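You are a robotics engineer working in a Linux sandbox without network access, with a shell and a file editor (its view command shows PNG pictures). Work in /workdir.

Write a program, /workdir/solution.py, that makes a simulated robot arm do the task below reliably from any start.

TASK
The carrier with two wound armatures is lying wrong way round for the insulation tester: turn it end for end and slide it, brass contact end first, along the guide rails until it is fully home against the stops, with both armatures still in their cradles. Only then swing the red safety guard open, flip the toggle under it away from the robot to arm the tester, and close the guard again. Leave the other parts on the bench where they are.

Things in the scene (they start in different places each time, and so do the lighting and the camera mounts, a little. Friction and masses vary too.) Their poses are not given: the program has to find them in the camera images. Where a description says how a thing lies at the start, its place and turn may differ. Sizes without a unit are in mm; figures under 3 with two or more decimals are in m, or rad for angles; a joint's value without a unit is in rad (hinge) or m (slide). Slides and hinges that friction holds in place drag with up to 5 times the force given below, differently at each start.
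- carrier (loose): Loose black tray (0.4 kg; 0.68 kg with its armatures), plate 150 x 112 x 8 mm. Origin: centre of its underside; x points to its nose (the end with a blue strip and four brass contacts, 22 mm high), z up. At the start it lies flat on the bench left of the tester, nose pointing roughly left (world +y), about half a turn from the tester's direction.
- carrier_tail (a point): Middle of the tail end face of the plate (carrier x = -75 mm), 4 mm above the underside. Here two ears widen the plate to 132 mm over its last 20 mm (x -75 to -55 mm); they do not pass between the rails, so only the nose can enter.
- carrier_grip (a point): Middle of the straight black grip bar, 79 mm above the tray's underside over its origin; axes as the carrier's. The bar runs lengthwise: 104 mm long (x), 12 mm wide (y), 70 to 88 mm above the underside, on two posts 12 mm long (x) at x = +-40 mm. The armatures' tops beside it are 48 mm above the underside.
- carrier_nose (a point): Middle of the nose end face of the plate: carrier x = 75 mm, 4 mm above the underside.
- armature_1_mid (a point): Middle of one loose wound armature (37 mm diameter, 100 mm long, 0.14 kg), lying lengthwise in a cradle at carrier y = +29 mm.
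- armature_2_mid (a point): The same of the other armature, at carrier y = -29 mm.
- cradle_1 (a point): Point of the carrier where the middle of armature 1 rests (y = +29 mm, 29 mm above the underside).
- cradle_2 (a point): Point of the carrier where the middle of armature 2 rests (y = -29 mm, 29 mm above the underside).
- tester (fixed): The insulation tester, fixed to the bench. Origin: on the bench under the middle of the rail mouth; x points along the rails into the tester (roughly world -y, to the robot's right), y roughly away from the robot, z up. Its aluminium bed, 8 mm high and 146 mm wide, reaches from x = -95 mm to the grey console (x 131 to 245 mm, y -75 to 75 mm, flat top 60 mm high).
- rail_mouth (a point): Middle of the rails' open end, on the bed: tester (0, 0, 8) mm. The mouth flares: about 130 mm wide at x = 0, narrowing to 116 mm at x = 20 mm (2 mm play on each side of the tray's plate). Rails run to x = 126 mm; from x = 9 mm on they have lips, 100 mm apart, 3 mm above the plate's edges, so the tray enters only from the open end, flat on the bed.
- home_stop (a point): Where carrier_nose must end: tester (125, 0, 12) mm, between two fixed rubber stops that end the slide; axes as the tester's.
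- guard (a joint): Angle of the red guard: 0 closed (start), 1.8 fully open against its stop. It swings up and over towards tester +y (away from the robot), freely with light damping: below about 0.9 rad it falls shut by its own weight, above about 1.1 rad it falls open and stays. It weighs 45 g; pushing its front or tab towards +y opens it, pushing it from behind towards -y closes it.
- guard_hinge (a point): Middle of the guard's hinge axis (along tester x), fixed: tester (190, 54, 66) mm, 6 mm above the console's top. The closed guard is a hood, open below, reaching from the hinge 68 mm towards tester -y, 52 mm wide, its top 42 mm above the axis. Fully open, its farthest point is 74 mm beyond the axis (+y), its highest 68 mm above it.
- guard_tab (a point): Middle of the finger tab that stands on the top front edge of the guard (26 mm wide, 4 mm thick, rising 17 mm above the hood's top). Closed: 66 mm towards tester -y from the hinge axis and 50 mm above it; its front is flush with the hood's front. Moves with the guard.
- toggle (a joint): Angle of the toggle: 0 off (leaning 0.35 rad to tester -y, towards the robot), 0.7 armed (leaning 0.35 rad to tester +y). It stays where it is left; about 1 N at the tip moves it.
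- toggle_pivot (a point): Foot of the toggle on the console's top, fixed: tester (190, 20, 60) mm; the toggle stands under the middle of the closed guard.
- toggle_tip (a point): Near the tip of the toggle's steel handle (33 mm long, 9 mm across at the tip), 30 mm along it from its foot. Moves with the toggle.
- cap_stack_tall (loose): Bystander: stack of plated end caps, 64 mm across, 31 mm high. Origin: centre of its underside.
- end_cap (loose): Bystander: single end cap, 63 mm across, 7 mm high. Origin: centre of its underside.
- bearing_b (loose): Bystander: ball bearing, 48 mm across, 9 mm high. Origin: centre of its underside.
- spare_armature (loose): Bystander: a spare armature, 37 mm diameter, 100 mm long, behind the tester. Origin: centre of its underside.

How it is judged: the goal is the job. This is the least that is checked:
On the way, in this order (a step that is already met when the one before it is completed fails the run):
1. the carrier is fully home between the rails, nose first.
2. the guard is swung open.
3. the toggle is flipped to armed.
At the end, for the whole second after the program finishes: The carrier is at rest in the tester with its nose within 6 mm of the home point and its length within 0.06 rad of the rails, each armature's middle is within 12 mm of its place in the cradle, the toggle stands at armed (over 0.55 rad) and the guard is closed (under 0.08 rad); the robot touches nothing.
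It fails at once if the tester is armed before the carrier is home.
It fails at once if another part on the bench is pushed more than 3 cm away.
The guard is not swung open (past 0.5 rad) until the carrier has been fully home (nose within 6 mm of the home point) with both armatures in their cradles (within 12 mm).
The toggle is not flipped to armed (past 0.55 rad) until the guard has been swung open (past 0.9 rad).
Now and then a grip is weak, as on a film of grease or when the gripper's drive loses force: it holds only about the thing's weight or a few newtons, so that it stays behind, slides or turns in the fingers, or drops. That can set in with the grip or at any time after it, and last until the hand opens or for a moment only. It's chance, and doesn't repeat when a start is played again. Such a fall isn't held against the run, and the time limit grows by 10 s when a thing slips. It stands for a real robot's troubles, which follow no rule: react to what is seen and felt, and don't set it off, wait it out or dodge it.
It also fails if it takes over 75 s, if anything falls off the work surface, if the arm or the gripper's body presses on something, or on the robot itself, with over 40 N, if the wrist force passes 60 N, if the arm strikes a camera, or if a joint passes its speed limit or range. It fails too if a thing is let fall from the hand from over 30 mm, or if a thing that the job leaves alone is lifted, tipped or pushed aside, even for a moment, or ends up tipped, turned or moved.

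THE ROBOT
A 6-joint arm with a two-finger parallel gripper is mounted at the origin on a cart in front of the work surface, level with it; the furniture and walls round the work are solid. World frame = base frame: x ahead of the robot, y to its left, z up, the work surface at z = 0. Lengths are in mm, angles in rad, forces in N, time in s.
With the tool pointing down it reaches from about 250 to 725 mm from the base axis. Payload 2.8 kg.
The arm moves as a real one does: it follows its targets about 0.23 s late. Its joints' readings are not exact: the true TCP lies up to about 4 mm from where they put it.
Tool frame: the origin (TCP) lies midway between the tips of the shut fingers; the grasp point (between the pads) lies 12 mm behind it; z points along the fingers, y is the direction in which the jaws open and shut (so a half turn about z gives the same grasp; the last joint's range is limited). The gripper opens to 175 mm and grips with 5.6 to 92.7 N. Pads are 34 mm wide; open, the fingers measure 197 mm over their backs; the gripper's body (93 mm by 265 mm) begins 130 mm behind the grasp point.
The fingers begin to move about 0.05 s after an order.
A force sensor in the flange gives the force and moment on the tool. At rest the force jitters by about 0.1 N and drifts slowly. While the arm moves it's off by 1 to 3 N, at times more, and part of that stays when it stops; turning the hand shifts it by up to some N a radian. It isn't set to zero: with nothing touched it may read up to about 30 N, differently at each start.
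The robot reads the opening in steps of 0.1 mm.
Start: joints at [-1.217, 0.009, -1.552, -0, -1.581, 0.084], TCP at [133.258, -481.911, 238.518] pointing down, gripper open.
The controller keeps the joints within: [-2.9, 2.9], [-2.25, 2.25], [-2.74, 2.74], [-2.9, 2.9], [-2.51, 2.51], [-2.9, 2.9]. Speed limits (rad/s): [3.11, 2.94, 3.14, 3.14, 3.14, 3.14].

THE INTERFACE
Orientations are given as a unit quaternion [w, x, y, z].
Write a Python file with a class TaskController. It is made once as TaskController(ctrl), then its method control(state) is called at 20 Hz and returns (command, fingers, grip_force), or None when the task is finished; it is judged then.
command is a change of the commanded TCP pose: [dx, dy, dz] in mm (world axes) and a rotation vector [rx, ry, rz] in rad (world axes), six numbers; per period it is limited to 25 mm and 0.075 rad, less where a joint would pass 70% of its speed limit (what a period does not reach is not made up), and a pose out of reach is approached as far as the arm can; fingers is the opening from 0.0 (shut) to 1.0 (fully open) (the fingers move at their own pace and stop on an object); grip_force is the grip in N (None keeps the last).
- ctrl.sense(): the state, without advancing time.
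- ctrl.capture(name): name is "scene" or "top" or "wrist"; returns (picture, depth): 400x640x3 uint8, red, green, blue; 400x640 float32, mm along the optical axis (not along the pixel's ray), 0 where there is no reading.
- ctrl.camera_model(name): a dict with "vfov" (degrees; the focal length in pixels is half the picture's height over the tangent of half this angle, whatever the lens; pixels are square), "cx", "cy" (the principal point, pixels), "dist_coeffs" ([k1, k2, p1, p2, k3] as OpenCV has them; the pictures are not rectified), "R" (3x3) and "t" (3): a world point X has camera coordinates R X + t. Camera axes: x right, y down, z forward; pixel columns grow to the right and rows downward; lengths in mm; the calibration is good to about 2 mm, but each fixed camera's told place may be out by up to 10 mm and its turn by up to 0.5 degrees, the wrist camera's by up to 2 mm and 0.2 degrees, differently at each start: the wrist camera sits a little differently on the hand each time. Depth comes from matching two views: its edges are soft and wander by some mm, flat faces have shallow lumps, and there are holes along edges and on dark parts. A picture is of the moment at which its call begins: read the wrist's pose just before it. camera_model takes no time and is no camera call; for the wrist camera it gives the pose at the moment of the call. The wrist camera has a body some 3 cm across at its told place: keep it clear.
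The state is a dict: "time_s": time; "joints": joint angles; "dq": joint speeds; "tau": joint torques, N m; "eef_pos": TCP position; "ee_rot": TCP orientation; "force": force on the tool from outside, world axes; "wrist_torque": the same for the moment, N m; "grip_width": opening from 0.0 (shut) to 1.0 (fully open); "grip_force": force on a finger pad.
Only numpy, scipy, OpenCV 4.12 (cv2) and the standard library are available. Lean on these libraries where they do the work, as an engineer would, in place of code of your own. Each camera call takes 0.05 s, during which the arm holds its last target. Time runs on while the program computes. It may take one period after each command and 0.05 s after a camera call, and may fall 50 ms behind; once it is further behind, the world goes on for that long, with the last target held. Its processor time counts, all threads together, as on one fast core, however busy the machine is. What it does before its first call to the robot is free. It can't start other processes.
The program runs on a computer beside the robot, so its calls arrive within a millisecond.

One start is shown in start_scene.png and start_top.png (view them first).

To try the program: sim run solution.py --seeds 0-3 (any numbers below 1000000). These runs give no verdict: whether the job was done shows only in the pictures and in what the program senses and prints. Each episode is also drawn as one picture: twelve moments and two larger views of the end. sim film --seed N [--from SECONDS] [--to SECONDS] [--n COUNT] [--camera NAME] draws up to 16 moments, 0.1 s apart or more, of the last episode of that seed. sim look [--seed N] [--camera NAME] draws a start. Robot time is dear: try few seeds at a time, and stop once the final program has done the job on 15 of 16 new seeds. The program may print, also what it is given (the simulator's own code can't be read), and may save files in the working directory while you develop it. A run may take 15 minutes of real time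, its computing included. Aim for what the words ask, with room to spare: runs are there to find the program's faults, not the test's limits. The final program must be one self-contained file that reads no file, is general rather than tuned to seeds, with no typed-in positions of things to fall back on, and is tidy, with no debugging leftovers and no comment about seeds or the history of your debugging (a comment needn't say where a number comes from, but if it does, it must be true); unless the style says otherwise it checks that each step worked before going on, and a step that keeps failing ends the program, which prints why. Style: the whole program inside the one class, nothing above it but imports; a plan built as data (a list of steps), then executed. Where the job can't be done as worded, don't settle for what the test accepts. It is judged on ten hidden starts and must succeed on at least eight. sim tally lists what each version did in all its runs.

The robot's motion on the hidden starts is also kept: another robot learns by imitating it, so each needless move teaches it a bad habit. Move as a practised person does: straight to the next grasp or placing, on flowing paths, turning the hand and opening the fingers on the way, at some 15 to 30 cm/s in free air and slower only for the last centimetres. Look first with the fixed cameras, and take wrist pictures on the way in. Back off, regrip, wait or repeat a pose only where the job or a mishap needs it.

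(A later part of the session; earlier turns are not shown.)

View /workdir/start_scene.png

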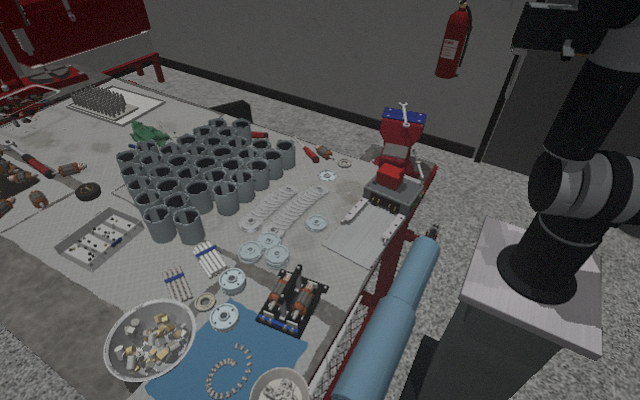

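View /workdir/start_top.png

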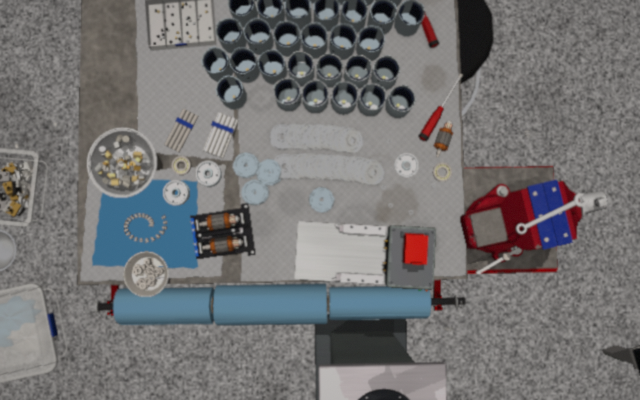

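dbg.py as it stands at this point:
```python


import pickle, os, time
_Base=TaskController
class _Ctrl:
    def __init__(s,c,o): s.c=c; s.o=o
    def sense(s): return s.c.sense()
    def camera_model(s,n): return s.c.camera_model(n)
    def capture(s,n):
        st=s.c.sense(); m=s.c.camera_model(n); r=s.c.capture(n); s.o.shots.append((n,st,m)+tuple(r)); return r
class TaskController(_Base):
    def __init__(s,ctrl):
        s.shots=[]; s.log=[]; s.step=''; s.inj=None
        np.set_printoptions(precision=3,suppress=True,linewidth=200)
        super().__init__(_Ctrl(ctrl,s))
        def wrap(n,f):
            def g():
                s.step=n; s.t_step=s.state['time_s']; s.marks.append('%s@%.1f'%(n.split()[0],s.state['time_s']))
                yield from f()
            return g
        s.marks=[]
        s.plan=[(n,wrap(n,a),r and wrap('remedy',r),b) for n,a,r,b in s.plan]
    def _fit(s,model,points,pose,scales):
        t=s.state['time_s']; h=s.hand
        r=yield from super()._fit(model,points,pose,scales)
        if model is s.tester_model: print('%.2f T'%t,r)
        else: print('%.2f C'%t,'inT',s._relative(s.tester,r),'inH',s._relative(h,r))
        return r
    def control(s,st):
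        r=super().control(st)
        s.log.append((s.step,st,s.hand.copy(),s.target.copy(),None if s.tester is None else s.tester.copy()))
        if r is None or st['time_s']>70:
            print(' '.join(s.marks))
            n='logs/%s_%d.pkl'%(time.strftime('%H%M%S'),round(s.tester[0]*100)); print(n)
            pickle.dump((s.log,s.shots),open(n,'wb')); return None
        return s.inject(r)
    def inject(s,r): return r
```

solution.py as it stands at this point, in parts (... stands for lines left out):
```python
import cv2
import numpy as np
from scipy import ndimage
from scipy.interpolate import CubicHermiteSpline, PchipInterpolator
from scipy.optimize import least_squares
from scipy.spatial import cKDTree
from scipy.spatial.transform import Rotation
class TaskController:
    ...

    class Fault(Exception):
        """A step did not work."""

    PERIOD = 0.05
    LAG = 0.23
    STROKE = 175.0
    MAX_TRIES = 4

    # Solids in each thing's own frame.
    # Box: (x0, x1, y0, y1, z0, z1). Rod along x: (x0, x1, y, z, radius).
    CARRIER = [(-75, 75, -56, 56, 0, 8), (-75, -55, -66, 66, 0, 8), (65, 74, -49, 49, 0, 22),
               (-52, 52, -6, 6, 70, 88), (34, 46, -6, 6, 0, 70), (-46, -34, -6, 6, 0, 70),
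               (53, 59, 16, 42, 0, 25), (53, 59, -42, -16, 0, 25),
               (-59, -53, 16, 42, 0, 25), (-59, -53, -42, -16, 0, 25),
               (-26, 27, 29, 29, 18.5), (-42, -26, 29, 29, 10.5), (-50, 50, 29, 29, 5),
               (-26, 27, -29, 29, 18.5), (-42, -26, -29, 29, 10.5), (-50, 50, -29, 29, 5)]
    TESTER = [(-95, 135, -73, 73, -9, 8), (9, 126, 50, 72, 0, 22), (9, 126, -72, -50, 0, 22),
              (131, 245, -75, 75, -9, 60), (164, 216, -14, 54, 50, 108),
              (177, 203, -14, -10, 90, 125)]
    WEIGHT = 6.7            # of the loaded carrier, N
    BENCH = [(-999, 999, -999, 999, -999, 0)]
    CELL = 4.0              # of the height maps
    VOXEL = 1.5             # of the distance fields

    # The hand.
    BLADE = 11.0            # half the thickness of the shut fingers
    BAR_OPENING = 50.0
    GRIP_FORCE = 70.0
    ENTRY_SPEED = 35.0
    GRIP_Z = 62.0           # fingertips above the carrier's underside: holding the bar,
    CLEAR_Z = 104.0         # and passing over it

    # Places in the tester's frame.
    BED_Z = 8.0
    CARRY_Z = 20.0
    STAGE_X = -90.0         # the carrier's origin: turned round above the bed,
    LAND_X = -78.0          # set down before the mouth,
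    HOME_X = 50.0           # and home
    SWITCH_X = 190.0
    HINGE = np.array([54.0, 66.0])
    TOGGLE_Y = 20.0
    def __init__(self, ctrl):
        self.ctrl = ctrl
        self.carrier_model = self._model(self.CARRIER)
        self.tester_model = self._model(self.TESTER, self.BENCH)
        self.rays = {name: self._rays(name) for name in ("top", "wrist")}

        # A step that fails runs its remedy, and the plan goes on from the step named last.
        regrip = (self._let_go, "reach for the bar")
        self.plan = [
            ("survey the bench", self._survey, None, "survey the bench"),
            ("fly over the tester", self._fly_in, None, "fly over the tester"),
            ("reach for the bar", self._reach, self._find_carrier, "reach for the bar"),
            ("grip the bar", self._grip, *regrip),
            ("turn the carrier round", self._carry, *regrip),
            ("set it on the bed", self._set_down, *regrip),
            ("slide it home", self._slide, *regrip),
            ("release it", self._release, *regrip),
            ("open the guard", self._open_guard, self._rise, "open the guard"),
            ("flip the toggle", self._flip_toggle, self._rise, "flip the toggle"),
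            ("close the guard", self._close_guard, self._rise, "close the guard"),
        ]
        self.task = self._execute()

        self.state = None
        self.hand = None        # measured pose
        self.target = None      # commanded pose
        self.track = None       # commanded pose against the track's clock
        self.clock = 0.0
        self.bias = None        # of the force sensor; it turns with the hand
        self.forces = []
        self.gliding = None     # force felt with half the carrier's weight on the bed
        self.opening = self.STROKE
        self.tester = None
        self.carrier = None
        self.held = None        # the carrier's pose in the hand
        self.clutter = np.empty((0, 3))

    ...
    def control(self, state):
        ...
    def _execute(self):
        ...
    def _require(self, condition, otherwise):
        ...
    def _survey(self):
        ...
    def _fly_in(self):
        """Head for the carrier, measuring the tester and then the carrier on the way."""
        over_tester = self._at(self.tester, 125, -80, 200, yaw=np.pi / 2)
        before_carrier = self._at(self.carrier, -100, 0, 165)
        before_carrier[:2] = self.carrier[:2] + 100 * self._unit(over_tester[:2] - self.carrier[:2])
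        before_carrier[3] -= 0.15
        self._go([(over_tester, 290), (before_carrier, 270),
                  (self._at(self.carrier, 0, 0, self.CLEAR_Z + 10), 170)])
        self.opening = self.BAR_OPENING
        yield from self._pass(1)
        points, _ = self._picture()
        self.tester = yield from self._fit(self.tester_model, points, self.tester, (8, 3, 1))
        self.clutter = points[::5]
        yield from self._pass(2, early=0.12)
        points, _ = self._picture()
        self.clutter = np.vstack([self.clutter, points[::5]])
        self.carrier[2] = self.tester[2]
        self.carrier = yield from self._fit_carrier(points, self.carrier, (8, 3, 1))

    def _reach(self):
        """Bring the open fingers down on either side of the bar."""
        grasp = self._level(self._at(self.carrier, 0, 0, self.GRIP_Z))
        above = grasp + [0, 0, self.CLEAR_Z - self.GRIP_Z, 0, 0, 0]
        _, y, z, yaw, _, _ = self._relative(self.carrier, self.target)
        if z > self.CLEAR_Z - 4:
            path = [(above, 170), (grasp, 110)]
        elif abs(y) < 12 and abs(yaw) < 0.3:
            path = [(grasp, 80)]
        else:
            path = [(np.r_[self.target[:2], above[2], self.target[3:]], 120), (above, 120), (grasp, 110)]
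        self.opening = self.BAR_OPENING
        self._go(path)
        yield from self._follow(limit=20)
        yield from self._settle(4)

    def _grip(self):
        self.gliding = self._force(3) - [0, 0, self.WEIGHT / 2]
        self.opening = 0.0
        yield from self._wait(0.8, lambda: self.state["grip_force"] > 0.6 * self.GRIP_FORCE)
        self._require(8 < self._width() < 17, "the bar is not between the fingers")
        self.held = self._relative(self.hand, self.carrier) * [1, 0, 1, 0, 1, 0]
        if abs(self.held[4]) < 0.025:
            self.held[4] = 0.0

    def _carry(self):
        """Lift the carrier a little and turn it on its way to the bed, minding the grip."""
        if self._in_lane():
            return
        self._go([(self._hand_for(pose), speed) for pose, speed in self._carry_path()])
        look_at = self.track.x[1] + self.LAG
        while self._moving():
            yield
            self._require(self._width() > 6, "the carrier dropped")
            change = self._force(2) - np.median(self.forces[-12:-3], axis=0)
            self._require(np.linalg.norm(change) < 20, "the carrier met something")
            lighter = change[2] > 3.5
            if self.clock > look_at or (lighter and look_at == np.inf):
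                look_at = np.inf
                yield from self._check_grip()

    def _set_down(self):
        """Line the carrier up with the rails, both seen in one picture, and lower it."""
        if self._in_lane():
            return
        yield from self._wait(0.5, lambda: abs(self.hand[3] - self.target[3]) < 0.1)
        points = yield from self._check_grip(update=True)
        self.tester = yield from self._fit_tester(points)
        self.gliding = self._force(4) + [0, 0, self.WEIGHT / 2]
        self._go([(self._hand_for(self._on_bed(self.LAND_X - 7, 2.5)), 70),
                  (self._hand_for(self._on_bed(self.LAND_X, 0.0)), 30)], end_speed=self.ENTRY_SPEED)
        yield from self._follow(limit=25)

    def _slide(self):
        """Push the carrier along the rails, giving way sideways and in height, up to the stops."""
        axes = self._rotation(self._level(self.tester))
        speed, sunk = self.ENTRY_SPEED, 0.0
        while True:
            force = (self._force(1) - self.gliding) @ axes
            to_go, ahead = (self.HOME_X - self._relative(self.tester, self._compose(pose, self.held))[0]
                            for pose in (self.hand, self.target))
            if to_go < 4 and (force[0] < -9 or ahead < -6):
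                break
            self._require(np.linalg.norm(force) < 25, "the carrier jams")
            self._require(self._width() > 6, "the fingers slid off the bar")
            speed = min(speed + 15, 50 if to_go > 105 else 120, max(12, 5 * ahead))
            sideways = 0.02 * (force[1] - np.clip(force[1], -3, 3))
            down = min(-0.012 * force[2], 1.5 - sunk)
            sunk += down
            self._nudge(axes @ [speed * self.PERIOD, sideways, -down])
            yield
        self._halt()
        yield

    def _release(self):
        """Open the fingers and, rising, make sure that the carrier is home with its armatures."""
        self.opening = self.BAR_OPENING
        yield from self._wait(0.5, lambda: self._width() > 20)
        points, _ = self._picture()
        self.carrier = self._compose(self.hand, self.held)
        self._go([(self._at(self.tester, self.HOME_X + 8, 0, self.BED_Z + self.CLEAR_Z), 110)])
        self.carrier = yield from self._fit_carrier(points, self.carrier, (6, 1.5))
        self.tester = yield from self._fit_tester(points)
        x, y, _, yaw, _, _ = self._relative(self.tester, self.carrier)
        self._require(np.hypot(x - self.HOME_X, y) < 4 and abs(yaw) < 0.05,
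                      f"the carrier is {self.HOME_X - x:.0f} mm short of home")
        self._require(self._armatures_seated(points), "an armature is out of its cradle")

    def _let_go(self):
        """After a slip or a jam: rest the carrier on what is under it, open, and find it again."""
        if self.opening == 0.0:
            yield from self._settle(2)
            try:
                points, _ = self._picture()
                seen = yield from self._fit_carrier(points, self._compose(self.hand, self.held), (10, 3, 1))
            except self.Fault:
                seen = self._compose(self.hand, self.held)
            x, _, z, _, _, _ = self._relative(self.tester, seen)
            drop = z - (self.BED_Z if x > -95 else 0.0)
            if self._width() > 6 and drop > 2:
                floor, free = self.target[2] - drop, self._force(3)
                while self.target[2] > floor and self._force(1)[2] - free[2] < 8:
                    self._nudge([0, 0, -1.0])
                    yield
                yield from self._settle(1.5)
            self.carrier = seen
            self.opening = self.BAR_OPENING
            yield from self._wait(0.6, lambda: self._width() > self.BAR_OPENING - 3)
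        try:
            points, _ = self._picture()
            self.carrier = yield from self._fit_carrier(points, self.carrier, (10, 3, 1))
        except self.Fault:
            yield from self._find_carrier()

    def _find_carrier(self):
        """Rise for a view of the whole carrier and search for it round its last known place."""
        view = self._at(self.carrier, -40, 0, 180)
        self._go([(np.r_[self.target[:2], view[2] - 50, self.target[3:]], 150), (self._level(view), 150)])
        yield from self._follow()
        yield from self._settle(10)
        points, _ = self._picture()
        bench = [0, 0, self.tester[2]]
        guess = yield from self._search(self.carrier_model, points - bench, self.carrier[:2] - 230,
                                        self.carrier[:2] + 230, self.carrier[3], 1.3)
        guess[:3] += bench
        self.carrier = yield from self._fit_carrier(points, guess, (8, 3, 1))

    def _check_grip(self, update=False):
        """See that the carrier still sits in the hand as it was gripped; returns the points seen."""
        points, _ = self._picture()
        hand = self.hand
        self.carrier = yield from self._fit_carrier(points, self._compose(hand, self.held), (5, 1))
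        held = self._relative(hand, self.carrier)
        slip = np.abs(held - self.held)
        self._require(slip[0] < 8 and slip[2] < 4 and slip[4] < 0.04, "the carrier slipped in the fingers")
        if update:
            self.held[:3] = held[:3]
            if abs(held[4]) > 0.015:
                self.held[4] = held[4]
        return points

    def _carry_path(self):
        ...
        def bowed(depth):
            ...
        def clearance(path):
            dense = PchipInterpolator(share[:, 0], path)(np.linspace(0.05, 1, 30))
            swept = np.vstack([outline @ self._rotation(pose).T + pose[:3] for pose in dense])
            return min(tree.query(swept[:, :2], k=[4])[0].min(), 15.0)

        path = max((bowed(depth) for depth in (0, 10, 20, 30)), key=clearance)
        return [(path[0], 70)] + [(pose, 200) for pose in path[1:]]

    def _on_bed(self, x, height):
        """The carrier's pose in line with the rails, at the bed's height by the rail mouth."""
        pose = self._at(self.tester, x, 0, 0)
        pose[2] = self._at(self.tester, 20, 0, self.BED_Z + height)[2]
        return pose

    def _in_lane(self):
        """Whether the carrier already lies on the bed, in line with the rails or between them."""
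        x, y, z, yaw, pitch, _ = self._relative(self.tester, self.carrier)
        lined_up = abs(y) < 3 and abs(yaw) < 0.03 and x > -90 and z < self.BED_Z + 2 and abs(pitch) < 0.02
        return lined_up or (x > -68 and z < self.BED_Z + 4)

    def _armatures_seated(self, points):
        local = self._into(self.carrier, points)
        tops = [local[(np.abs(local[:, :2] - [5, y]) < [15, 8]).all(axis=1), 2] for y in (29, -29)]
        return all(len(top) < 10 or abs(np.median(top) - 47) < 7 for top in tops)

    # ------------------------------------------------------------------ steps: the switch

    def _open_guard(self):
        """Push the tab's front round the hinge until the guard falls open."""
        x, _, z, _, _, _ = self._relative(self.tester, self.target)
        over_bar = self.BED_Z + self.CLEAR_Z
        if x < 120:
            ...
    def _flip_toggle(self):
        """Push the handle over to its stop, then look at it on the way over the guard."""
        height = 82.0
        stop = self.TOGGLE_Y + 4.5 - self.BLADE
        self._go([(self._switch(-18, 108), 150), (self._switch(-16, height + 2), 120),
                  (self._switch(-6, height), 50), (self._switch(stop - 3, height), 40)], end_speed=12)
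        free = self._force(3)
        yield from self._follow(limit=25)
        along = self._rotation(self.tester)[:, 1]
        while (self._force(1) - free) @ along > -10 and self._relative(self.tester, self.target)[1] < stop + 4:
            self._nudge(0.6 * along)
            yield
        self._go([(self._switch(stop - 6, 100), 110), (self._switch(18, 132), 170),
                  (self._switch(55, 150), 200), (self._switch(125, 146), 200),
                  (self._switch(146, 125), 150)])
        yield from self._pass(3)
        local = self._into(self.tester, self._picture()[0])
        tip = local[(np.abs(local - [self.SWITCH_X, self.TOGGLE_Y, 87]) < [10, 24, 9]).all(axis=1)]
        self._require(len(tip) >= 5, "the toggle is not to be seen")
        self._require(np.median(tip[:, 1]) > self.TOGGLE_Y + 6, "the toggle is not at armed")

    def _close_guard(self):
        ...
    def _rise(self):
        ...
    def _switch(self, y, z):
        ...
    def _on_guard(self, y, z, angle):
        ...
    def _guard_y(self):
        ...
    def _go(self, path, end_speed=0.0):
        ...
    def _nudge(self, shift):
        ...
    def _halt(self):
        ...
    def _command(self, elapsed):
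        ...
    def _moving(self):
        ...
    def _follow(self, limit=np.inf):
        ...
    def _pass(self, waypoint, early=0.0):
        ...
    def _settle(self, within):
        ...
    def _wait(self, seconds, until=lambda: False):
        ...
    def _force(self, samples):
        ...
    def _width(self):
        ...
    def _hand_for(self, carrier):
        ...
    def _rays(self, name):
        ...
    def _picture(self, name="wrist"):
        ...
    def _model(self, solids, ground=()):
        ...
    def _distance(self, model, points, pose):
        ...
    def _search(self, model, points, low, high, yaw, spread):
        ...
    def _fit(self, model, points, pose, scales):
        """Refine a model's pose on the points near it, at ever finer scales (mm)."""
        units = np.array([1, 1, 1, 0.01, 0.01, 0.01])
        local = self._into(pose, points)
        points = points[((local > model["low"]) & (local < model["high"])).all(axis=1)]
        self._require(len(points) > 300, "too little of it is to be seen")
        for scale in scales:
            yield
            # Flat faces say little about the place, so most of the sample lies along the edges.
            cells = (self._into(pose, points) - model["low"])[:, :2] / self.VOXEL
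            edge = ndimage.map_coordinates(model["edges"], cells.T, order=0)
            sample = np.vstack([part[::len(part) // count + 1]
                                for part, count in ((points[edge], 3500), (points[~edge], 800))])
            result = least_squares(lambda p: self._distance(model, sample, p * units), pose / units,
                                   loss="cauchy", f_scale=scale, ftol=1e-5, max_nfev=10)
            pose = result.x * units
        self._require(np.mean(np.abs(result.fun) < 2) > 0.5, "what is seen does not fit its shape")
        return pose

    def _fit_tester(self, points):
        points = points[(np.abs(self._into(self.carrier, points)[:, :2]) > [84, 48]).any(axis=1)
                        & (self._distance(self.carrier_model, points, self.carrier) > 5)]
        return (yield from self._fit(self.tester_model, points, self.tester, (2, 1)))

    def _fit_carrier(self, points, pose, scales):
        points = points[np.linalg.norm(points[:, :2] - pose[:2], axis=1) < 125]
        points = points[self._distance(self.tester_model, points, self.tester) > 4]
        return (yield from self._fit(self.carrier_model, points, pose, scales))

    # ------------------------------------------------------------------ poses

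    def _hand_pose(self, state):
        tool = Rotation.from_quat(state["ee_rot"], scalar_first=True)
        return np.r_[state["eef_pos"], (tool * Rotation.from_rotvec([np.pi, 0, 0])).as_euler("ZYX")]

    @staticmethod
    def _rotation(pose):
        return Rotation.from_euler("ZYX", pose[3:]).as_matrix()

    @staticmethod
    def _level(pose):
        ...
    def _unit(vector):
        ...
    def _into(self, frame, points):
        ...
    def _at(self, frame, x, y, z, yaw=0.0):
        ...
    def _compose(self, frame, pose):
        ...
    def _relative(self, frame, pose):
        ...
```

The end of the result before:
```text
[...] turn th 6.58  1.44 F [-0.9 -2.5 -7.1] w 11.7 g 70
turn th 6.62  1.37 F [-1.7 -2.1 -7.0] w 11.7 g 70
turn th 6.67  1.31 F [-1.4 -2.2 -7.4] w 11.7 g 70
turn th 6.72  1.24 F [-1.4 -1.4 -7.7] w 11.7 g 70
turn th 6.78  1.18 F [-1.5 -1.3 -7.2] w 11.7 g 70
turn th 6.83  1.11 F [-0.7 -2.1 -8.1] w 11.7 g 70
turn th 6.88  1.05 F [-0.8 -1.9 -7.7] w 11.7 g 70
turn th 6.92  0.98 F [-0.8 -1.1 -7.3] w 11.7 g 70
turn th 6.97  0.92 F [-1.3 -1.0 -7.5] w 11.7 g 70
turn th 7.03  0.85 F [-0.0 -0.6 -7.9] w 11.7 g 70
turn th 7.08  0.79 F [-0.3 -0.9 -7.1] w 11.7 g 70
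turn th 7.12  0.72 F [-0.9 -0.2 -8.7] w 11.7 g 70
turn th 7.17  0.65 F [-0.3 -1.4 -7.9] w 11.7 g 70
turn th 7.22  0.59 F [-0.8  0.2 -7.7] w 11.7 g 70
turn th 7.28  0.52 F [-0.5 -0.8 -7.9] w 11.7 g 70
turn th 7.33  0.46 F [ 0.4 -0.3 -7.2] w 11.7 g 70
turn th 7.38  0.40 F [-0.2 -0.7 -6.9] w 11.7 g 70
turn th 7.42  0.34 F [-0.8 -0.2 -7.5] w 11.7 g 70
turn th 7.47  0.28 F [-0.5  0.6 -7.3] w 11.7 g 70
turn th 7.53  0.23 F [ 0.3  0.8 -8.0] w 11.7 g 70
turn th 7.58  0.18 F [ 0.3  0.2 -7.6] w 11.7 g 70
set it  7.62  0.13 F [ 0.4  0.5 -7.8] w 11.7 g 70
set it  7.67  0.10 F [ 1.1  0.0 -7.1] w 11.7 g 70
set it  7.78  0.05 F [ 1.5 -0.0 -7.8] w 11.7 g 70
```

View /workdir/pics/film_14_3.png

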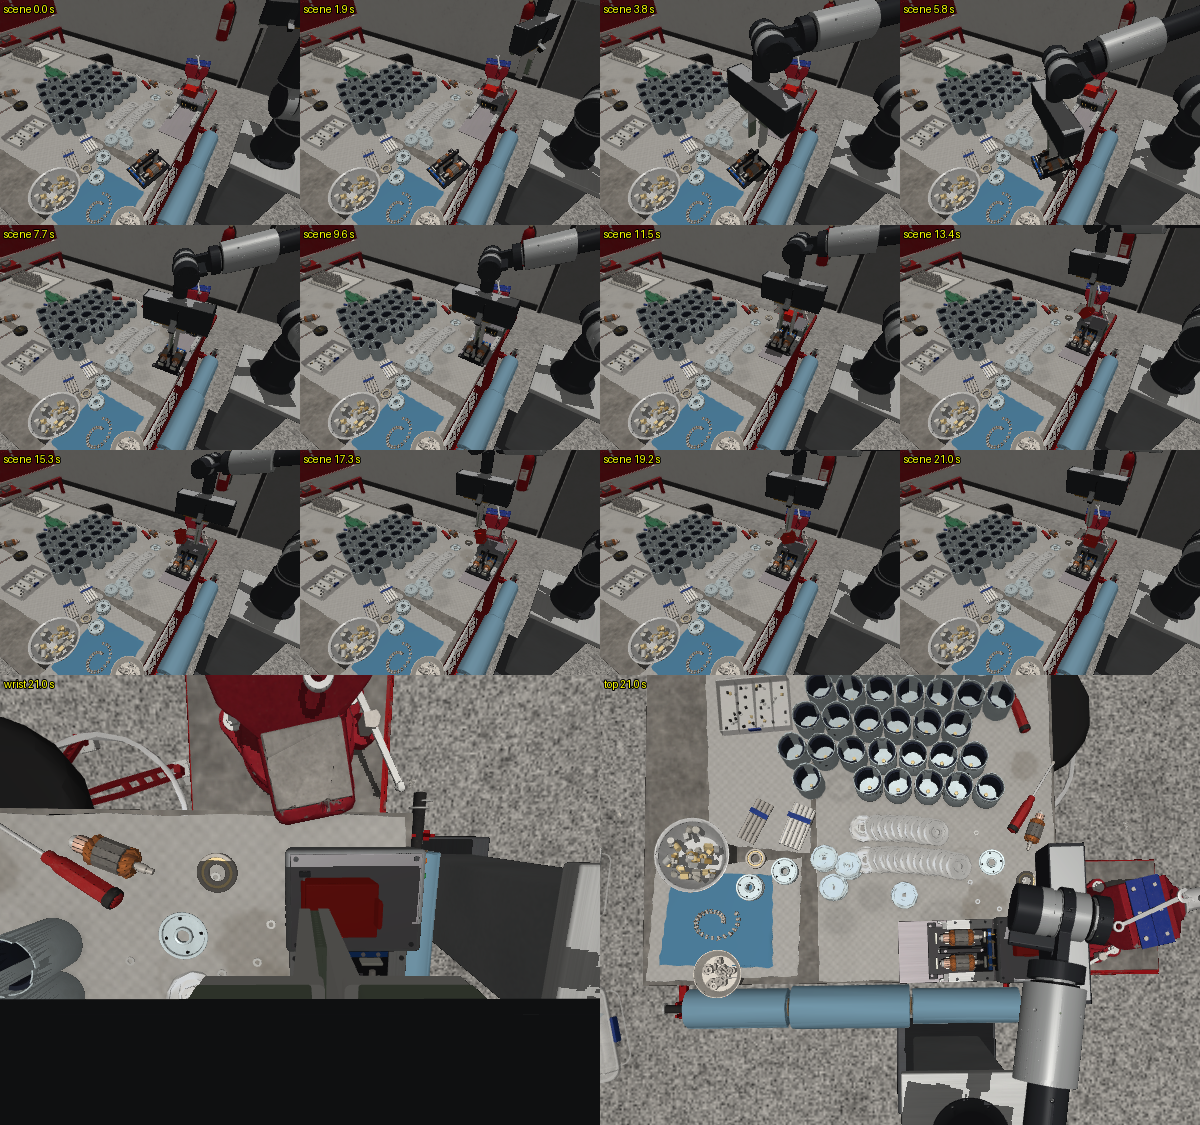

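```bash
cd /workdir; python3 - <<'E'
s=open('solution.py').read()
def rep(a,b):
    global s
    assert s.count(a)==1,a
    s=s.replace(a,b)
def between(a,b,new):
    global s
    i=s.index(a); j=s.index(b,i); s=s[:i]+new+s[j:]
rep("    GRIP_FORCE = 70.0\n","    GRIP_FORCE = 30.0       # ample for the weight, yet it yields if the carrier catches\n")
rep("    MAX_TRIES = 4\n","    MAX_TRIES = 4\n    CHECK_EVERY = 0.5       # s between looks at the held carrier\n")
rep("    WEIGHT = 6.7","    OUTLINE = np.array([(x, side * y, 0) for x, y in ((75, 56), (0, 56), (-75, 66)) for side in (-1, 0, 1)])\n    WEIGHT = 6.7")
rep('''            ("open the guard", self._open''','''            ("check the armatures", self._check_armatures, None, "check the armatures"),
            ("open the guard", self._open''')
rep('''        self.held = None        # the carrier's pose in the hand
''','''        self.gripped = None     # the carrier's pose in the hand: as gripped,
        self.held = None        # and as last seen
        self.checked_at = 0.0
        self.in_lane = False
''')
rep('''        self.clutter = points[::5]
''','''        seen = points[::5]
''')
rep('''        self.clutter = np.vstack([self.clutter, points[::5]])
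''','')
between('''    def _reach(self):''','''    def _find_carrier''','''    def _reach(self):
        """Bring the open fingers down on either side of the bar."""
        if np.abs(self.carrier[4:]).max() < 0.02:
            self.carrier = self._level(self.carrier)
        grasp, above = (self._compose(self.carrier, np.array([0, 0, z, 0, 0, 0]))
                        for z in (self.GRIP_Z, self.CLEAR_Z))
        _, y, z, yaw, _, _ = self._relative(self.carrier, self.target)
        if z < self.CLEAR_Z - 4 and (abs(y) > 12 or abs(yaw) > 0.3):
            path = [(np.r_[self.target[:2], above[2], self.target[3:]], 120), (above, 120)]
        elif z > self.CLEAR_Z - 4 and (z > self.CLEAR_Z + 10 or abs(y) > 8 or abs(yaw) > 0.2):
            path = [(above, 170)]
        else:
            path = []
        self.opening = self.BAR_OPENING
        self._go(path + [(grasp, 110)])
        yield from self._follow(limit=20)
        yield from self._settle(4)

    def _grip(self):
        self.gliding = self._force(3) - [0, 0, self.WEIGHT / 2]
        self.opening = 0.0
        yield from self._wait(0.8, lambda: self.state["grip_force"] > 0.6 * self.GRIP_FORCE)
        self._require(8 < self._width() < 17, "the bar is not between the fingers")
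        self.held = self.gripped = self._relative(self.target, self.carrier) * [1, 0, 1, 0, 0, 0]
        # After a regrip it may already lie on the bed, lined up with the rails or between them.
        x, y, z, yaw, pitch, _ = self._relative(self.tester, self.carrier)
        lined_up = x > self.STAGE_X - 5 and abs(y) < 4 and abs(yaw) < 0.05 and abs(pitch) < 0.02
        self.in_lane = z < self.BED_Z + 4 and (lined_up or x > self.LAND_X + 8)

    def _carry(self):
        """Lift the carrier a little and turn it on its way to the bed, minding the grip."""
        if self.in_lane:
            return
        self._go([(self._hand_for(pose), speed) for pose, speed in self._carry_path()])
        self.checked_at = self.state["time_s"]
        while self._moving():
            yield
            self._require(self._width() > 6, "the carrier dropped")
            change = self._force(1) - np.median(self.forces[-10:-2], axis=0)
            self._require(np.linalg.norm(change) < 20, "the carrier met something")
            weightless = self.clock > self.track.x[1] and self._force(2)[2] > self.gliding[2]
            if self._check_due(0.15 if weightless else self.CHECK_EVERY):
                yield from self._check_grip()

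    def _set_down(self):
        """Line the carrier up with the rails, both seen in one picture, and land it moving forward."""
        yield from self._wait(0.5, lambda: abs(self.hand[3] - self.target[3]) < 0.1)
        points = yield from self._check_grip(scales=(3, 1))
        yield
        self.tester = yield from self._fit_tester(points)
        if self.in_lane:
            x = self._relative(self.tester, self.carrier)[0]
            path = [(self._on_bed(min(x + 6, self.HOME_X - 1), 0.0), 30)]
        else:
            self.gliding = self._force(4) + [0, 0, self.WEIGHT / 2]
            path = [(self._on_bed(self.LAND_X - 7, 2.5), 70), (self._on_bed(self.LAND_X, 0.0), 30)]
        self._go([(self._hand_for(pose), speed) for pose, speed in path], end_speed=self.ENTRY_SPEED)
        yield from self._follow(limit=25)

    def _slide(self):
        """Push the carrier along the rails, giving way sideways and in height, up to the stops."""
        axes = self._rotation(self._level(self.tester))
        speed, sunk = self.ENTRY_SPEED, 0.0
        while True:
            force = (self._force(1) - self.gliding) @ axes
            to_go, ahead = (self.HOME_X - self._relative(self.tester, self._compose(pose, self.held))[0]
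                            for pose in (self.hand, self.target))
            if to_go < 3 and (force[0] < -9 or ahead < -6):
                break
            self._require(np.linalg.norm(force) < 25, "the carrier jams")
            self._require(self._width() > 6, "the fingers slid off the bar")
            if to_go > 12 and self._check_due(self.CHECK_EVERY):
                yield from self._check_grip()
            speed = min(speed + 15, 50 if to_go > 105 else 120, max(12, 5 * ahead))
            sideways = 0.02 * (force[1] - np.clip(force[1], -3, 3))
            down = min(-0.012 * force[2], 1.5 - sunk)
            sunk += down
            self._nudge(axes @ [speed * self.PERIOD, sideways, -down])
            yield
        self._halt()
        yield

    def _release(self):
        """Open the fingers and, rising, make sure that the carrier is home, blue strip first."""
        self.opening = self.BAR_OPENING
        yield from self._wait(0.5, lambda: self._width() > 20)
        points, colours = self._picture()
        self.carrier = self._compose(self.hand, self.held)
        self._go([(self._at(self.tester, self.HOME_X + 8, 0, self.BED_Z + self.CLEAR_Z), 110)])
        self.carrier = yield from self._fit_carrier(points, self.carrier, (4, 1))
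        yield
        self.tester = yield from self._fit_tester(points)
        x, y, _, yaw, _, _ = self._relative(self.tester, self.carrier)
        self._require(np.hypot(x - self.HOME_X, y) < 3.5 and abs(yaw) < 0.05,
                      f"the carrier is {self.HOME_X - x:.0f} mm short of home")
        blue = self._into(self.tester, points[colours[:, 2] > 1.5 * colours[:, 0] + 8])
        at_stops = (np.abs(blue - [self.HOME_X + 70, 0, self.BED_Z + 20]) < [6, 50, 8]).all(axis=1)
        self._require(at_stops.sum() > 40, "the blue strip is not at the stops")

    def _check_armatures(self):
        yield
        local = self._into(self.carrier, self._picture()[0])
        for side in (29, -29):
            top = local[(np.abs(local[:, :2] - [17, side]) < 8).all(axis=1) & (local[:, 2] < 75), 2]
            self._require(len(top) > 10 and abs(np.median(top) - 46) < 6, "one is out of its cradle")

    def _let_go(self):
        """After a slip or a jam: rest the carrier on what is under it, open, and find it again."""
        if self.opening == 0.0:
            yield from self._settle(2)
            if self._width() > 6 and (yield from self._spot_carrier(self._compose(self.hand, self.held))):
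                rim = self._into(self.tester, self.OUTLINE @ self._rotation(self.carrier).T + self.carrier[:3])
                over_bed = (rim[:, 0] > -100) & (np.abs(rim[:, 1]) < 90)
                gap = (rim[:, 2] - self.BED_Z * over_bed).min()
                if gap > 2:
                    self.carrier[2] -= gap - 1
                    self._go([(self.target - [0, 0, gap - 1, 0, 0, 0], 50)])
                    yield from self._wait(1.0, lambda: not self._moving())
                    yield from self._settle(1.5)
            self.opening = self.BAR_OPENING
            yield from self._wait(0.6, lambda: self._width() > self.BAR_OPENING - 3)
        if not (yield from self._spot_carrier(self.carrier)):
            yield from self._find_carrier()

    def _spot_carrier(self, guess):
        """Look for the carrier from where the hand is; returns whether it was found."""
        try:
            self.carrier = yield from self._fit_carrier(self._picture()[0], guess, (10, 3, 1))
        except self.Fault:
            return False
        return True

''')
rep('''        self.carrier = yield from self._fit_carrier(points, self.carrier, (8, 3, 1))

    def _reach''','''        self.carrier = yield from self._fit_carrier(points, self.carrier, (8, 3, 1))
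        seen = np.vstack([seen, points[::5]])
        seen = seen[(seen[:, 2] > self.tester[2] + 5) & (seen[:, 2] < 70)]
        on_tester = (np.abs(self._into(self.tester, seen)[:, :2] - [75, 0]) < [185, 85]).all(axis=1)
        on_carrier = (np.abs(self._into(self.carrier, seen)[:, :2]) < [88, 76]).all(axis=1)
        self.clutter = cKDTree(seen[~on_tester & ~on_carrier, :2])

    def _reach''')
rep("        self.clutter = np.empty((0, 3))\n","        self.clutter = None     # the other parts, seen from above\n")
between("    def _check_grip(","    def _on_bed",'''    def _check_due(self, interval):
        return self.state["time_s"] - self.checked_at > interval - 0.01

    def _check_grip(self, scales=(2,)):
        """See that the carrier still sits in the hand as it was gripped; returns the points seen."""
        points, _ = self._picture()
        hand, self.checked_at = self.hand, self.state["time_s"]
        self.carrier = yield from self._fit_carrier(points, self._compose(hand, self.held), scales)
        held = self._relative(hand, self.carrier)
        slip = np.abs(held - self.gripped)
        self._require(slip[0] < 8 and slip[2] < 6 and slip[4] < 0.05, "the carrier slipped in the fingers")
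        self.held = held * [1, 1, 1, 0, abs(held[4]) > 0.02, 0]
        return points

    def _carry_path(self):
        """The carrier's poses from where it lies to above the bed, bowed away from other parts."""
        start = self._compose(self.target, self.held)
        end = self._at(self.tester, self.STAGE_X, 0, self.CARRY_Z)
        lifted = np.r_[start[:2], end[2] - 2, start[3], 0, 0]
        share = np.linspace(0, 1, 9)[:, None]
        line = lifted + share * (end - lifted)
        line[1:, 2] = end[2]
        bow = np.sin(np.pi * share) * np.r_[-self._unit(line[4, :2]), 0, 0, 0, 0]

        def clearance(path):
            dense = PchipInterpolator(share[:, 0], path)(np.linspace(0.05, 1, 40))
            swept = np.vstack([self.OUTLINE @ self._rotation(pose).T + pose[:3] for pose in dense])
            return min(self.clutter.query(swept[:, :2], k=[4])[0].min(), 15.0)

        path = max((line + depth * bow for depth in (0, 10, 20, 30)), key=clearance)
        return [(path[0], 70)] + [(pose, 200) for pose in path[1:]]

''')
between("    def _in_lane(","    # ------------------------------------------------------------------ steps: the switch","")
rep('''        self._go([(self._switch(-18, 108), 150), (self._switch(-16, height + 2), 120),
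                  (self._switch(-6, height), 50), (self._switch(stop - 3, height), 40)], end_speed=12)
''','''        path = [(self._switch(-18, 108), 150), (self._switch(-16, height + 2), 120),
                (self._switch(-6, height), 50), (self._switch(stop - 3, height), 40)]
        if self._relative(self.tester, self.target)[1] > 55:
            path.insert(0, (self._switch(25, 143), 170))
        self._go(path, end_speed=12)
''')
rep('''        for scale in scales:
            yield
''','''        for stage, scale in enumerate(scales):
            if stage:
                yield
''')
between("    def _fit_carrier(","    # ------------------------------------------------------------------ poses",'''    def _fit_carrier(self, points, pose, scales):
        """Fit the carrier, first trying shifts along the bar and downwards, the ways it can slip."""
        points = points[np.linalg.norm(points[:, :2] - pose[:2], axis=1) < 125]
        points = points[self._distance(self.tester_model, points, self.tester) > 4]
        self._require(len(points) > 300, "the carrier is not to be seen")
        sample = points[::len(points) // 500 + 1]
        shifts = np.array([(x, 0, z) for x in range(-72, 13, 6) for z in (0, -7, -14, -21)]) @ self._rotation(pose).T
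        gaps = self._distance(self.carrier_model, (sample - shifts[:, None]).reshape(-1, 3), pose)
        best = np.abs(gaps).clip(0, 6).reshape(len(shifts), -1).sum(axis=1).argmin()
        return (yield from self._fit(self.carrier_model, points, pose + np.r_[shifts[best], 0, 0, 0], scales))

''')
open('solution.py','w').write(s)

d=open('dbg.py').read()
d=d.replace("        else: print('%.2f C'%t,'inT',s._relative(s.tester,r),'inH',s._relative(h,r))","        else: print('%.2f C'%t,'inT',s._relative(s.tester,r).round(2),'inH',s._relative(h,r).round(3),'inl %.2f'%np.mean(abs(s._distance(model,points,r))<2))")
open('dbg.py','w').write(d)
E
cat > inj.py <<'E'
    # fault injection: (step, delay, duration or None = until the hand opens)
    def inject(s,r):
        if s.inj is None:
            for k in range(99):
                try: os.mkdir('injq/%d'%k); break
                except FileExistsError: pass
            s.inj=list(CASES[k%len(CASES)]); s.on=None; print('CASE',s.inj)
        t=s.state['time_s']
        if s.on is None and s.inj and s.step.startswith(s.inj[0][0]) and t-s.t_step>=s.inj[0][1]:
            s.on=(t,s.inj.pop(0)[2]); print('%.2f INJECT'%t)
        if s.on:
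            if s.opening>0 or (s.on[1] and t-s.on[0]>s.on[1]-.01): s.on=None
            else: return r[0],13.0/175,r[2]
        return r
CASES=
E
mk(){ rm -rf injq; mkdir injq; cat solution.py dbg.py > dev.py; sed '$d' inj.py >> dev.py; echo "CASES=$1" >> dev.py; }; declare -f mk > mk.sh
mk "[[('turn',0,None),('slide',0.8,None)],[('turn',1.3,None),('set',0.1,None)],[('turn',2.0,0.1),('slide',0.0,None)]]"; sim run dev.py --seeds 5-7
```

```text
seed 5: ran (27.22 s, 0.12 s of it while the program computed)
  peaks (forces smoothed over 0.04 s; joint_speed as a share of its limit): {'wrist_N': 14.88, 'joint_speed': 0.42}
  printed:
    CASE [('turn', 0, None), ('slide', 0.8, None)]
    2.42 T [447.419 107.331   0.701  -1.608   0.003   0.003]
    3.37 C inT [-254.08  -22.91   -0.2     2.78   -0.      0.  ] inH [ 105.589   46.963 -168.756    0.205   -0.004   -0.   ] inl 0.86
    4.87 INJECT
    5.32 C inT [-253.82  -22.73   -0.05    2.78   -0.01    0.  ] inH [  1.285  -0.843 -69.741  -0.002  -0.013  -0.001] inl 0.86
    5.3 s: could not turn the carrier round: the carrier slipped in the fingers
    5.92 C inT [-253.83  -22.81   -0.04    2.78   -0.01    0.  ] inH [  0.497  -0.389 -71.508   0.016  -0.007   0.002] inl 0.86
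    6.37 C inT [-253.58  -22.9     0.1     2.78   -0.      0.  ] inH [  0.989  -0.725 -69.743   0.019  -0.005   0.   ] inl 0.85
    7.67 C inT [-253.27  -23.19    9.87    2.78   -0.      0.  ] inH [  0.655  -0.553 -62.71    0.002  -0.01   -0.002] inl 0.85
    8.17 C inT [-230.05  -17.85   20.33    2.35   -0.01   -0.  ] inH [  0.671  -0.469 -62.758   0.     -0.012  -0.003] inl 0.82
    8.67 C inT [-189.34  -13.67   20.71    1.69   -0.01   -0.01] inH [  0.617  -0.442 -62.733  -0.002  -0.011  -0.004] inl 0.81
    9.17 C inT [-149.85   -8.46   20.8     1.02   -0.01   -0.01] inH [  0.68   -0.441 -62.78   -0.001  -0.012  -0.   ] inl 0.82
    9.67 C inT [-111.16   -3.56   20.94    0.36   -0.01   -0.01] inH [  0.562  -0.448 -62.774  -0.003  -0.011  -0.002] inl 0.80
    9.97 C inT [-94.07  -1.22  21.03   0.08  -0.02  -0.01] inH [  0.504  -0.382 -62.813  -0.001  -0.012  -0.002] inl 0.76
    10.12 T [444.808 104.054   1.214  -1.609   0.007   0.   ]
    10.77 C inT [-82.87  -0.04   9.75  -0.    -0.02  -0.  ] inH [  0.611  -0.405 -62.753  -0.001  -0.013  -0.002] inl 0.77
    11.27 C inT [-65.78   0.06   7.73  -0.    -0.02  -0.  ] inH [  0.625  -0.373 -62.674  -0.001  -0.011  -0.003] inl 0.75
    11.57 INJECT
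    11.77 C inT [-50.01   0.12   7.07   0.    -0.01  -0.  ] inH [ -6.364  -0.765 -63.567  -0.     -0.007  -0.002] inl 0.73
    12.27 C inT [-50.78  -0.6    7.69  -0.    -0.01  -0.  ] inH [-53.397  -1.427 -62.557  -0.003   0.001  -0.003] inl 0.68
    12.3 s: could not slide it home: the carrier slipped in the fingers
    12.77 C inT [-50.84  -0.53   7.69   0.    -0.01  -0.  ] inH [-54.687  -1.402 -62.782   0.001   0.001  -0.004] inl 0.66
    13.22 C inT [-50.36   0.06   6.78   0.    -0.02  -0.  ] inH [-52.828  -1.214 -63.904   0.001  -0.013  -0.002] inl 0.69
    14.57 C inT [-50.22  -0.     7.22  -0.    -0.01   0.  ] inH [ -0.338  -0.189 -61.972  -0.004  -0.007   0.   ] inl 0.74
    14.72 T [445.24  105.45    1.284  -1.615   0.005   0.001]
    15.17 C inT [-48.49  -0.59   7.04   0.01  -0.01  -0.  ] inH [ -0.159  -0.223 -61.985  -0.     -0.005  -0.001] inl 0.74
    15.67 C inT [-24.11   0.44   7.15  -0.    -0.01  -0.  ] inH [ -1.381  -0.482 -62.843  -0.002  -0.005  -0.003] inl 0.73
    16.17 C inT [27.63  0.28  7.19 -0.   -0.01 -0.  ] inH [ -1.598  -0.249 -63.181  -0.002  -0.008   0.   ] inl 0.82
    17.32 C inT [50.89 -0.32  7.76 -0.   -0.01 -0.  ] inH [ -5.829  -0.343 -62.965  -0.     -0.     -0.002] inl 0.83
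    17.47 T [444.72  104.133   1.447  -1.611   0.004   0.001]
    Done: carrier home, tester armed, guard closed
    survey@0.0 fly@0.2 reach@3.5 grip@4.6 turn@4.9 remedy@5.3 reach@6.5 grip@6.9 turn@7.2 set@9.9 slide@10.8 remedy@12.3 reach@13.4 grip@14.3 turn@14.6 set@14.6 slide@15.2 release@17.2 check@17.5 open@17.6 flip@20.7 close@23.5
    logs/081053_44472.pkl
seed 6: ran (28.36 s, 0.11 s of it while the program computed)
  peaks (forces smoothed over 0.04 s; joint_speed as a share of its limit): {'wrist_N': 13.79, 'joint_speed': 0.43}
  printed:
    CASE [('turn', 1.3, None), ('set', 0.1, None)]
    2.31 T [437.059  80.924   3.154  -1.573   0.002   0.005]
    3.66 C inT [-300.06   27.31   -0.27   -2.56   -0.      0.01] inH [ 104.15   -57.338 -165.915    0.307   -0.003   -0.   ] inl 0.78
    5.66 C inT [-298.52   26.72    8.75   -2.55   -0.01    0.01] inH [ -0.626  -0.167 -62.804   0.001  -0.007   0.001] inl 0.85
    6.16 C inT [-273.14   14.32   19.7    -2.96   -0.      0.01] inH [ -0.714  -0.106 -62.854  -0.     -0.007   0.002] inl 0.79
    6.46 INJECT
    6.61 C inT [-235.71   -3.17    4.22    2.77    0.07    0.01] inH [ -0.386   3.423 -79.752   0.033   0.062   0.001] inl 0.64
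    6.6 s: could not turn the carrier round: the carrier slipped in the fingers
    7.21 C inT [-232.51    0.04    0.28    2.77    0.      0.01] inH [ -1.444  -0.338 -85.701   0.352   0.      0.006] inl 0.79
    7.66 C inT [-232.47    0.42    0.11    2.78    0.      0.01] inH [ -0.903  -1.318 -84.817   0.359  -0.004   0.003] inl 0.79
    9.86 C inT [-231.87   -1.14    9.16    2.78    0.      0.01] inH [  0.28    0.413 -63.087   0.     -0.003   0.003] inl 0.81
    10.36 C inT [-205.02  -10.9    19.95    2.34    0.      0.01] inH [  0.187   0.554 -63.127  -0.002  -0.004   0.004] inl 0.81
    10.86 C inT [-163.07  -24.12   20.57    1.69    0.      0.  ] inH [  0.14    0.396 -63.089   0.004  -0.003   0.003] inl 0.81
    11.36 C inT [-129.5   -23.1    20.68    1.02    0.     -0.  ] inH [  0.092   0.521 -63.103  -0.002  -0.004   0.003] inl 0.82
    11.86 C inT [-102.05  -11.07   20.66    0.36   -0.     -0.  ] inH [  0.179   0.533 -63.171  -0.002  -0.003   0.004] inl 0.80
    12.16 INJECT
    12.16 C inT [-91.72  -3.21  20.73   0.07  -0.01  -0.  ] inH [ -0.101   0.445 -63.092   0.     -0.003   0.003] inl 0.76
    12.31 T [437.145  79.77    3.234  -1.581   0.006   0.004]
    12.96 C inT [-86.9   -1.78   9.53  -0.03  -0.12   0.  ] inH [ -3.104  -1.859 -64.914  -0.034  -0.114   0.007] inl 0.47
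    13.0 s: could not slide it home: the carrier slipped in the fingers
    13.36 C inT [-91.79  -0.17   7.52  -0.    -0.03  -0.  ] inH [ -9.507  -1.207 -65.98   -0.001  -0.021  -0.001] inl 0.75
    13.81 C inT [-92.06  -0.11   7.58  -0.    -0.01  -0.  ] inH [ -7.884  -0.793 -67.385  -0.004  -0.002  -0.   ] inl 0.76
    14.71 C inT [-91.84  -0.18   7.5   -0.01  -0.01  -0.  ] inH [ -0.111  -0.129 -62.587  -0.007  -0.005   0.002] inl 0.77
    14.86 T [436.858  78.373   3.267  -1.578   0.006   0.004]
    15.31 C inT [-92.86   0.49   7.27  -0.01  -0.01  -0.  ] inH [  0.082  -0.141 -62.596  -0.009  -0.003  -0.   ] inl 0.78
    15.81 C inT [-74.95   0.28   7.46  -0.01  -0.01  -0.  ] inH [  0.03   -0.14  -62.575  -0.006  -0.003   0.001] inl 0.77
    16.31 C inT [-52.48   0.44   7.61  -0.01  -0.01  -0.  ] inH [  0.216  -0.16  -62.565  -0.005  -0.003   0.002] inl 0.77
    16.81 C inT [-18.93   0.28   7.65  -0.01  -0.01  -0.  ] inH [  0.235  -0.122 -62.507  -0.008  -0.002  -0.   ] inl 0.79
    17.31 C inT [32.12  0.52  7.76 -0.01 -0.01 -0.  ] inH [  0.294  -0.038 -62.618  -0.01   -0.003   0.002] inl 0.83
    18.21 C inT [49.8   0.14  8.05 -0.   -0.01 -0.  ] inH [ -1.134   0.282 -62.692  -0.002  -0.001   0.001] inl 0.81
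    18.36 T [436.161  78.907   3.976  -1.573   0.006   0.003]
    Done: carrier home, tester armed, guard closed
    survey@0.0 fly@0.2 reach@3.8 grip@4.9 turn@5.2 remedy@6.6 reach@7.8 grip@9.1 turn@9.4 set@12.1 slide@13.0 remedy@13.0 reach@14.0 grip@14.5 turn@14.7 set@14.7 slide@15.3 release@18.1 check@18.4 open@18.5 flip@21.6 close@24.4
    logs/081053_43616.pkl
seed 7: ran (26.82 s, 0.07 s of it while the program computed)
  peaks (forces smoothed over 0.04 s; joint_speed as a share of its limit): {'wrist_N': 14.68, 'joint_speed': 0.44}
  printed:
    CASE [('turn', 2.0, 0.1), ('slide', 0.0, None)]
    2.47 T [441.7   115.239   1.585  -1.617   0.001   0.003]
    3.67 C inT [-214.99  -14.43    0.13   -2.94   -0.     -0.  ] inH [ 116.866  -17.466 -168.138    0.195   -0.001   -0.003] inl 0.80
    5.67 C inT [-212.94  -15.99    9.84   -2.93   -0.      0.  ] inH [ -0.637   0.513 -62.664   0.004  -0.008  -0.002] inl 0.81
    6.17 C inT [-202.08  -13.12   20.53    2.94   -0.01    0.  ] inH [ -0.765   0.381 -62.689   0.007  -0.008   0.   ] inl 0.79
    6.67 C inT [-176.71  -11.74   20.81    2.28   -0.     -0.  ] inH [ -0.659   0.516 -62.718   0.004  -0.008  -0.002] inl 0.81
    7.17 C inT [-151.91   -9.05   20.88    1.62   -0.     -0.  ] inH [ -0.702   0.41  -62.737   0.007  -0.008  -0.002] inl 0.82
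    7.17 INJECT
    7.32 C inT [-144.29   -8.15   11.96    1.41    0.     -0.01] inH [ -0.966   0.177 -72.013  -0.001  -0.002  -0.005] inl 0.86
    7.3 s: could not turn the carrier round: the carrier slipped in the fingers
    7.77 C inT [-143.04   -7.48    8.6     1.15   -0.01   -0.02] inH [ -0.708  -1.042 -76.947   0.003  -0.013  -0.021] inl 0.85
    8.22 C inT [-143.11   -8.32    5.53    1.14   -0.02   -0.06] inH [ -1.024  -2.107 -79.606   0.003  -0.022  -0.055] inl 0.85
    9.67 C inT [-142.21   -7.99   15.64    1.12   -0.01   -0.02] inH [  0.276   0.263 -62.72    0.002  -0.003  -0.003] inl 0.85
    10.17 C inT [-116.65   -3.93   19.93    0.59   -0.     -0.01] inH [  0.323   0.076 -62.753   0.004  -0.003  -0.004] inl 0.84
    10.62 C inT [-92.47  -0.3   20.08   0.08  -0.01  -0.01] inH [  0.327   0.189 -62.742   0.001  -0.004  -0.005] inl 0.79
    10.77 T [443.05  112.611   2.177  -1.62    0.009  -0.001]
    11.42 C inT [-82.7   -0.06   9.44   0.    -0.01  -0.  ] inH [  0.431   0.195 -62.726   0.002  -0.004  -0.003] inl 0.80
    11.42 INJECT
    11.92 C inT [-79.69  -0.75   7.1    0.    -0.01  -0.  ] inH [-13.001  -0.417 -63.198   0.005  -0.004  -0.002] inl 0.76
    11.9 s: could not slide it home: the carrier slipped in the fingers
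    12.37 C inT [-79.5   -0.84   7.31   0.01  -0.04  -0.  ] inH [-14.573  -0.648 -63.442   0.009  -0.028  -0.004] inl 0.75
    12.82 C inT [-79.7   -0.41   7.25   0.    -0.01  -0.  ] inH [-12.7    -0.351 -63.432   0.003  -0.001  -0.002] inl 0.77
    13.72 C inT [-79.54  -0.33   6.96   0.    -0.01  -0.  ] inH [ -0.486   0.513 -62.541  -0.001  -0.004  -0.001] inl 0.78
    13.87 T [442.883 112.91    2.163  -1.619   0.008   0.001]
    14.32 C inT [-79.13  -0.19   7.1    0.01  -0.01  -0.  ] inH [ -0.423   0.31  -62.524   0.004  -0.003   0.001] inl 0.78
    14.82 C inT [-61.32   0.17   7.43  -0.    -0.01  -0.  ] inH [ -0.486   0.272 -62.413  -0.001  -0.001  -0.003] inl 0.76
    15.32 C inT [-33.54  -0.01   7.55   0.    -0.01  -0.  ] inH [ -0.453   0.198 -62.492   0.004  -0.003  -0.001] inl 0.76
    15.82 C inT [18.47  0.    7.79  0.   -0.01 -0.  ] inH [ -0.465   0.31  -62.429   0.     -0.003  -0.003] inl 0.79
    16.82 C inT [50.28  0.    8.1   0.   -0.01 -0.  ] inH [ -1.383   0.009 -62.633   0.001  -0.001  -0.005] inl 0.83
    16.97 T [442.72  112.196   2.586  -1.62    0.005  -0.   ]
    Done: carrier home, tester armed, guard closed
    survey@0.0 fly@0.2 reach@3.8 grip@4.9 turn@5.2 remedy@7.3 reach@8.4 grip@8.9 turn@9.2 set@10.6 slide@11.4 remedy@11.9 reach@13.0 grip@13.5 turn@13.7 set@13.7 slide@14.3 release@16.7 check@17.0 open@17.1 flip@20.2 close@22.9
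    logs/081055_44272.pkl
seed 5 drawn, picture: /workdir/pics/film_17_5.png
seed 6 drawn, picture: /workdir/pics/film_17_6.png
seed 7 drawn, picture: /workdir/pics/film_17_7.png
3 run
```

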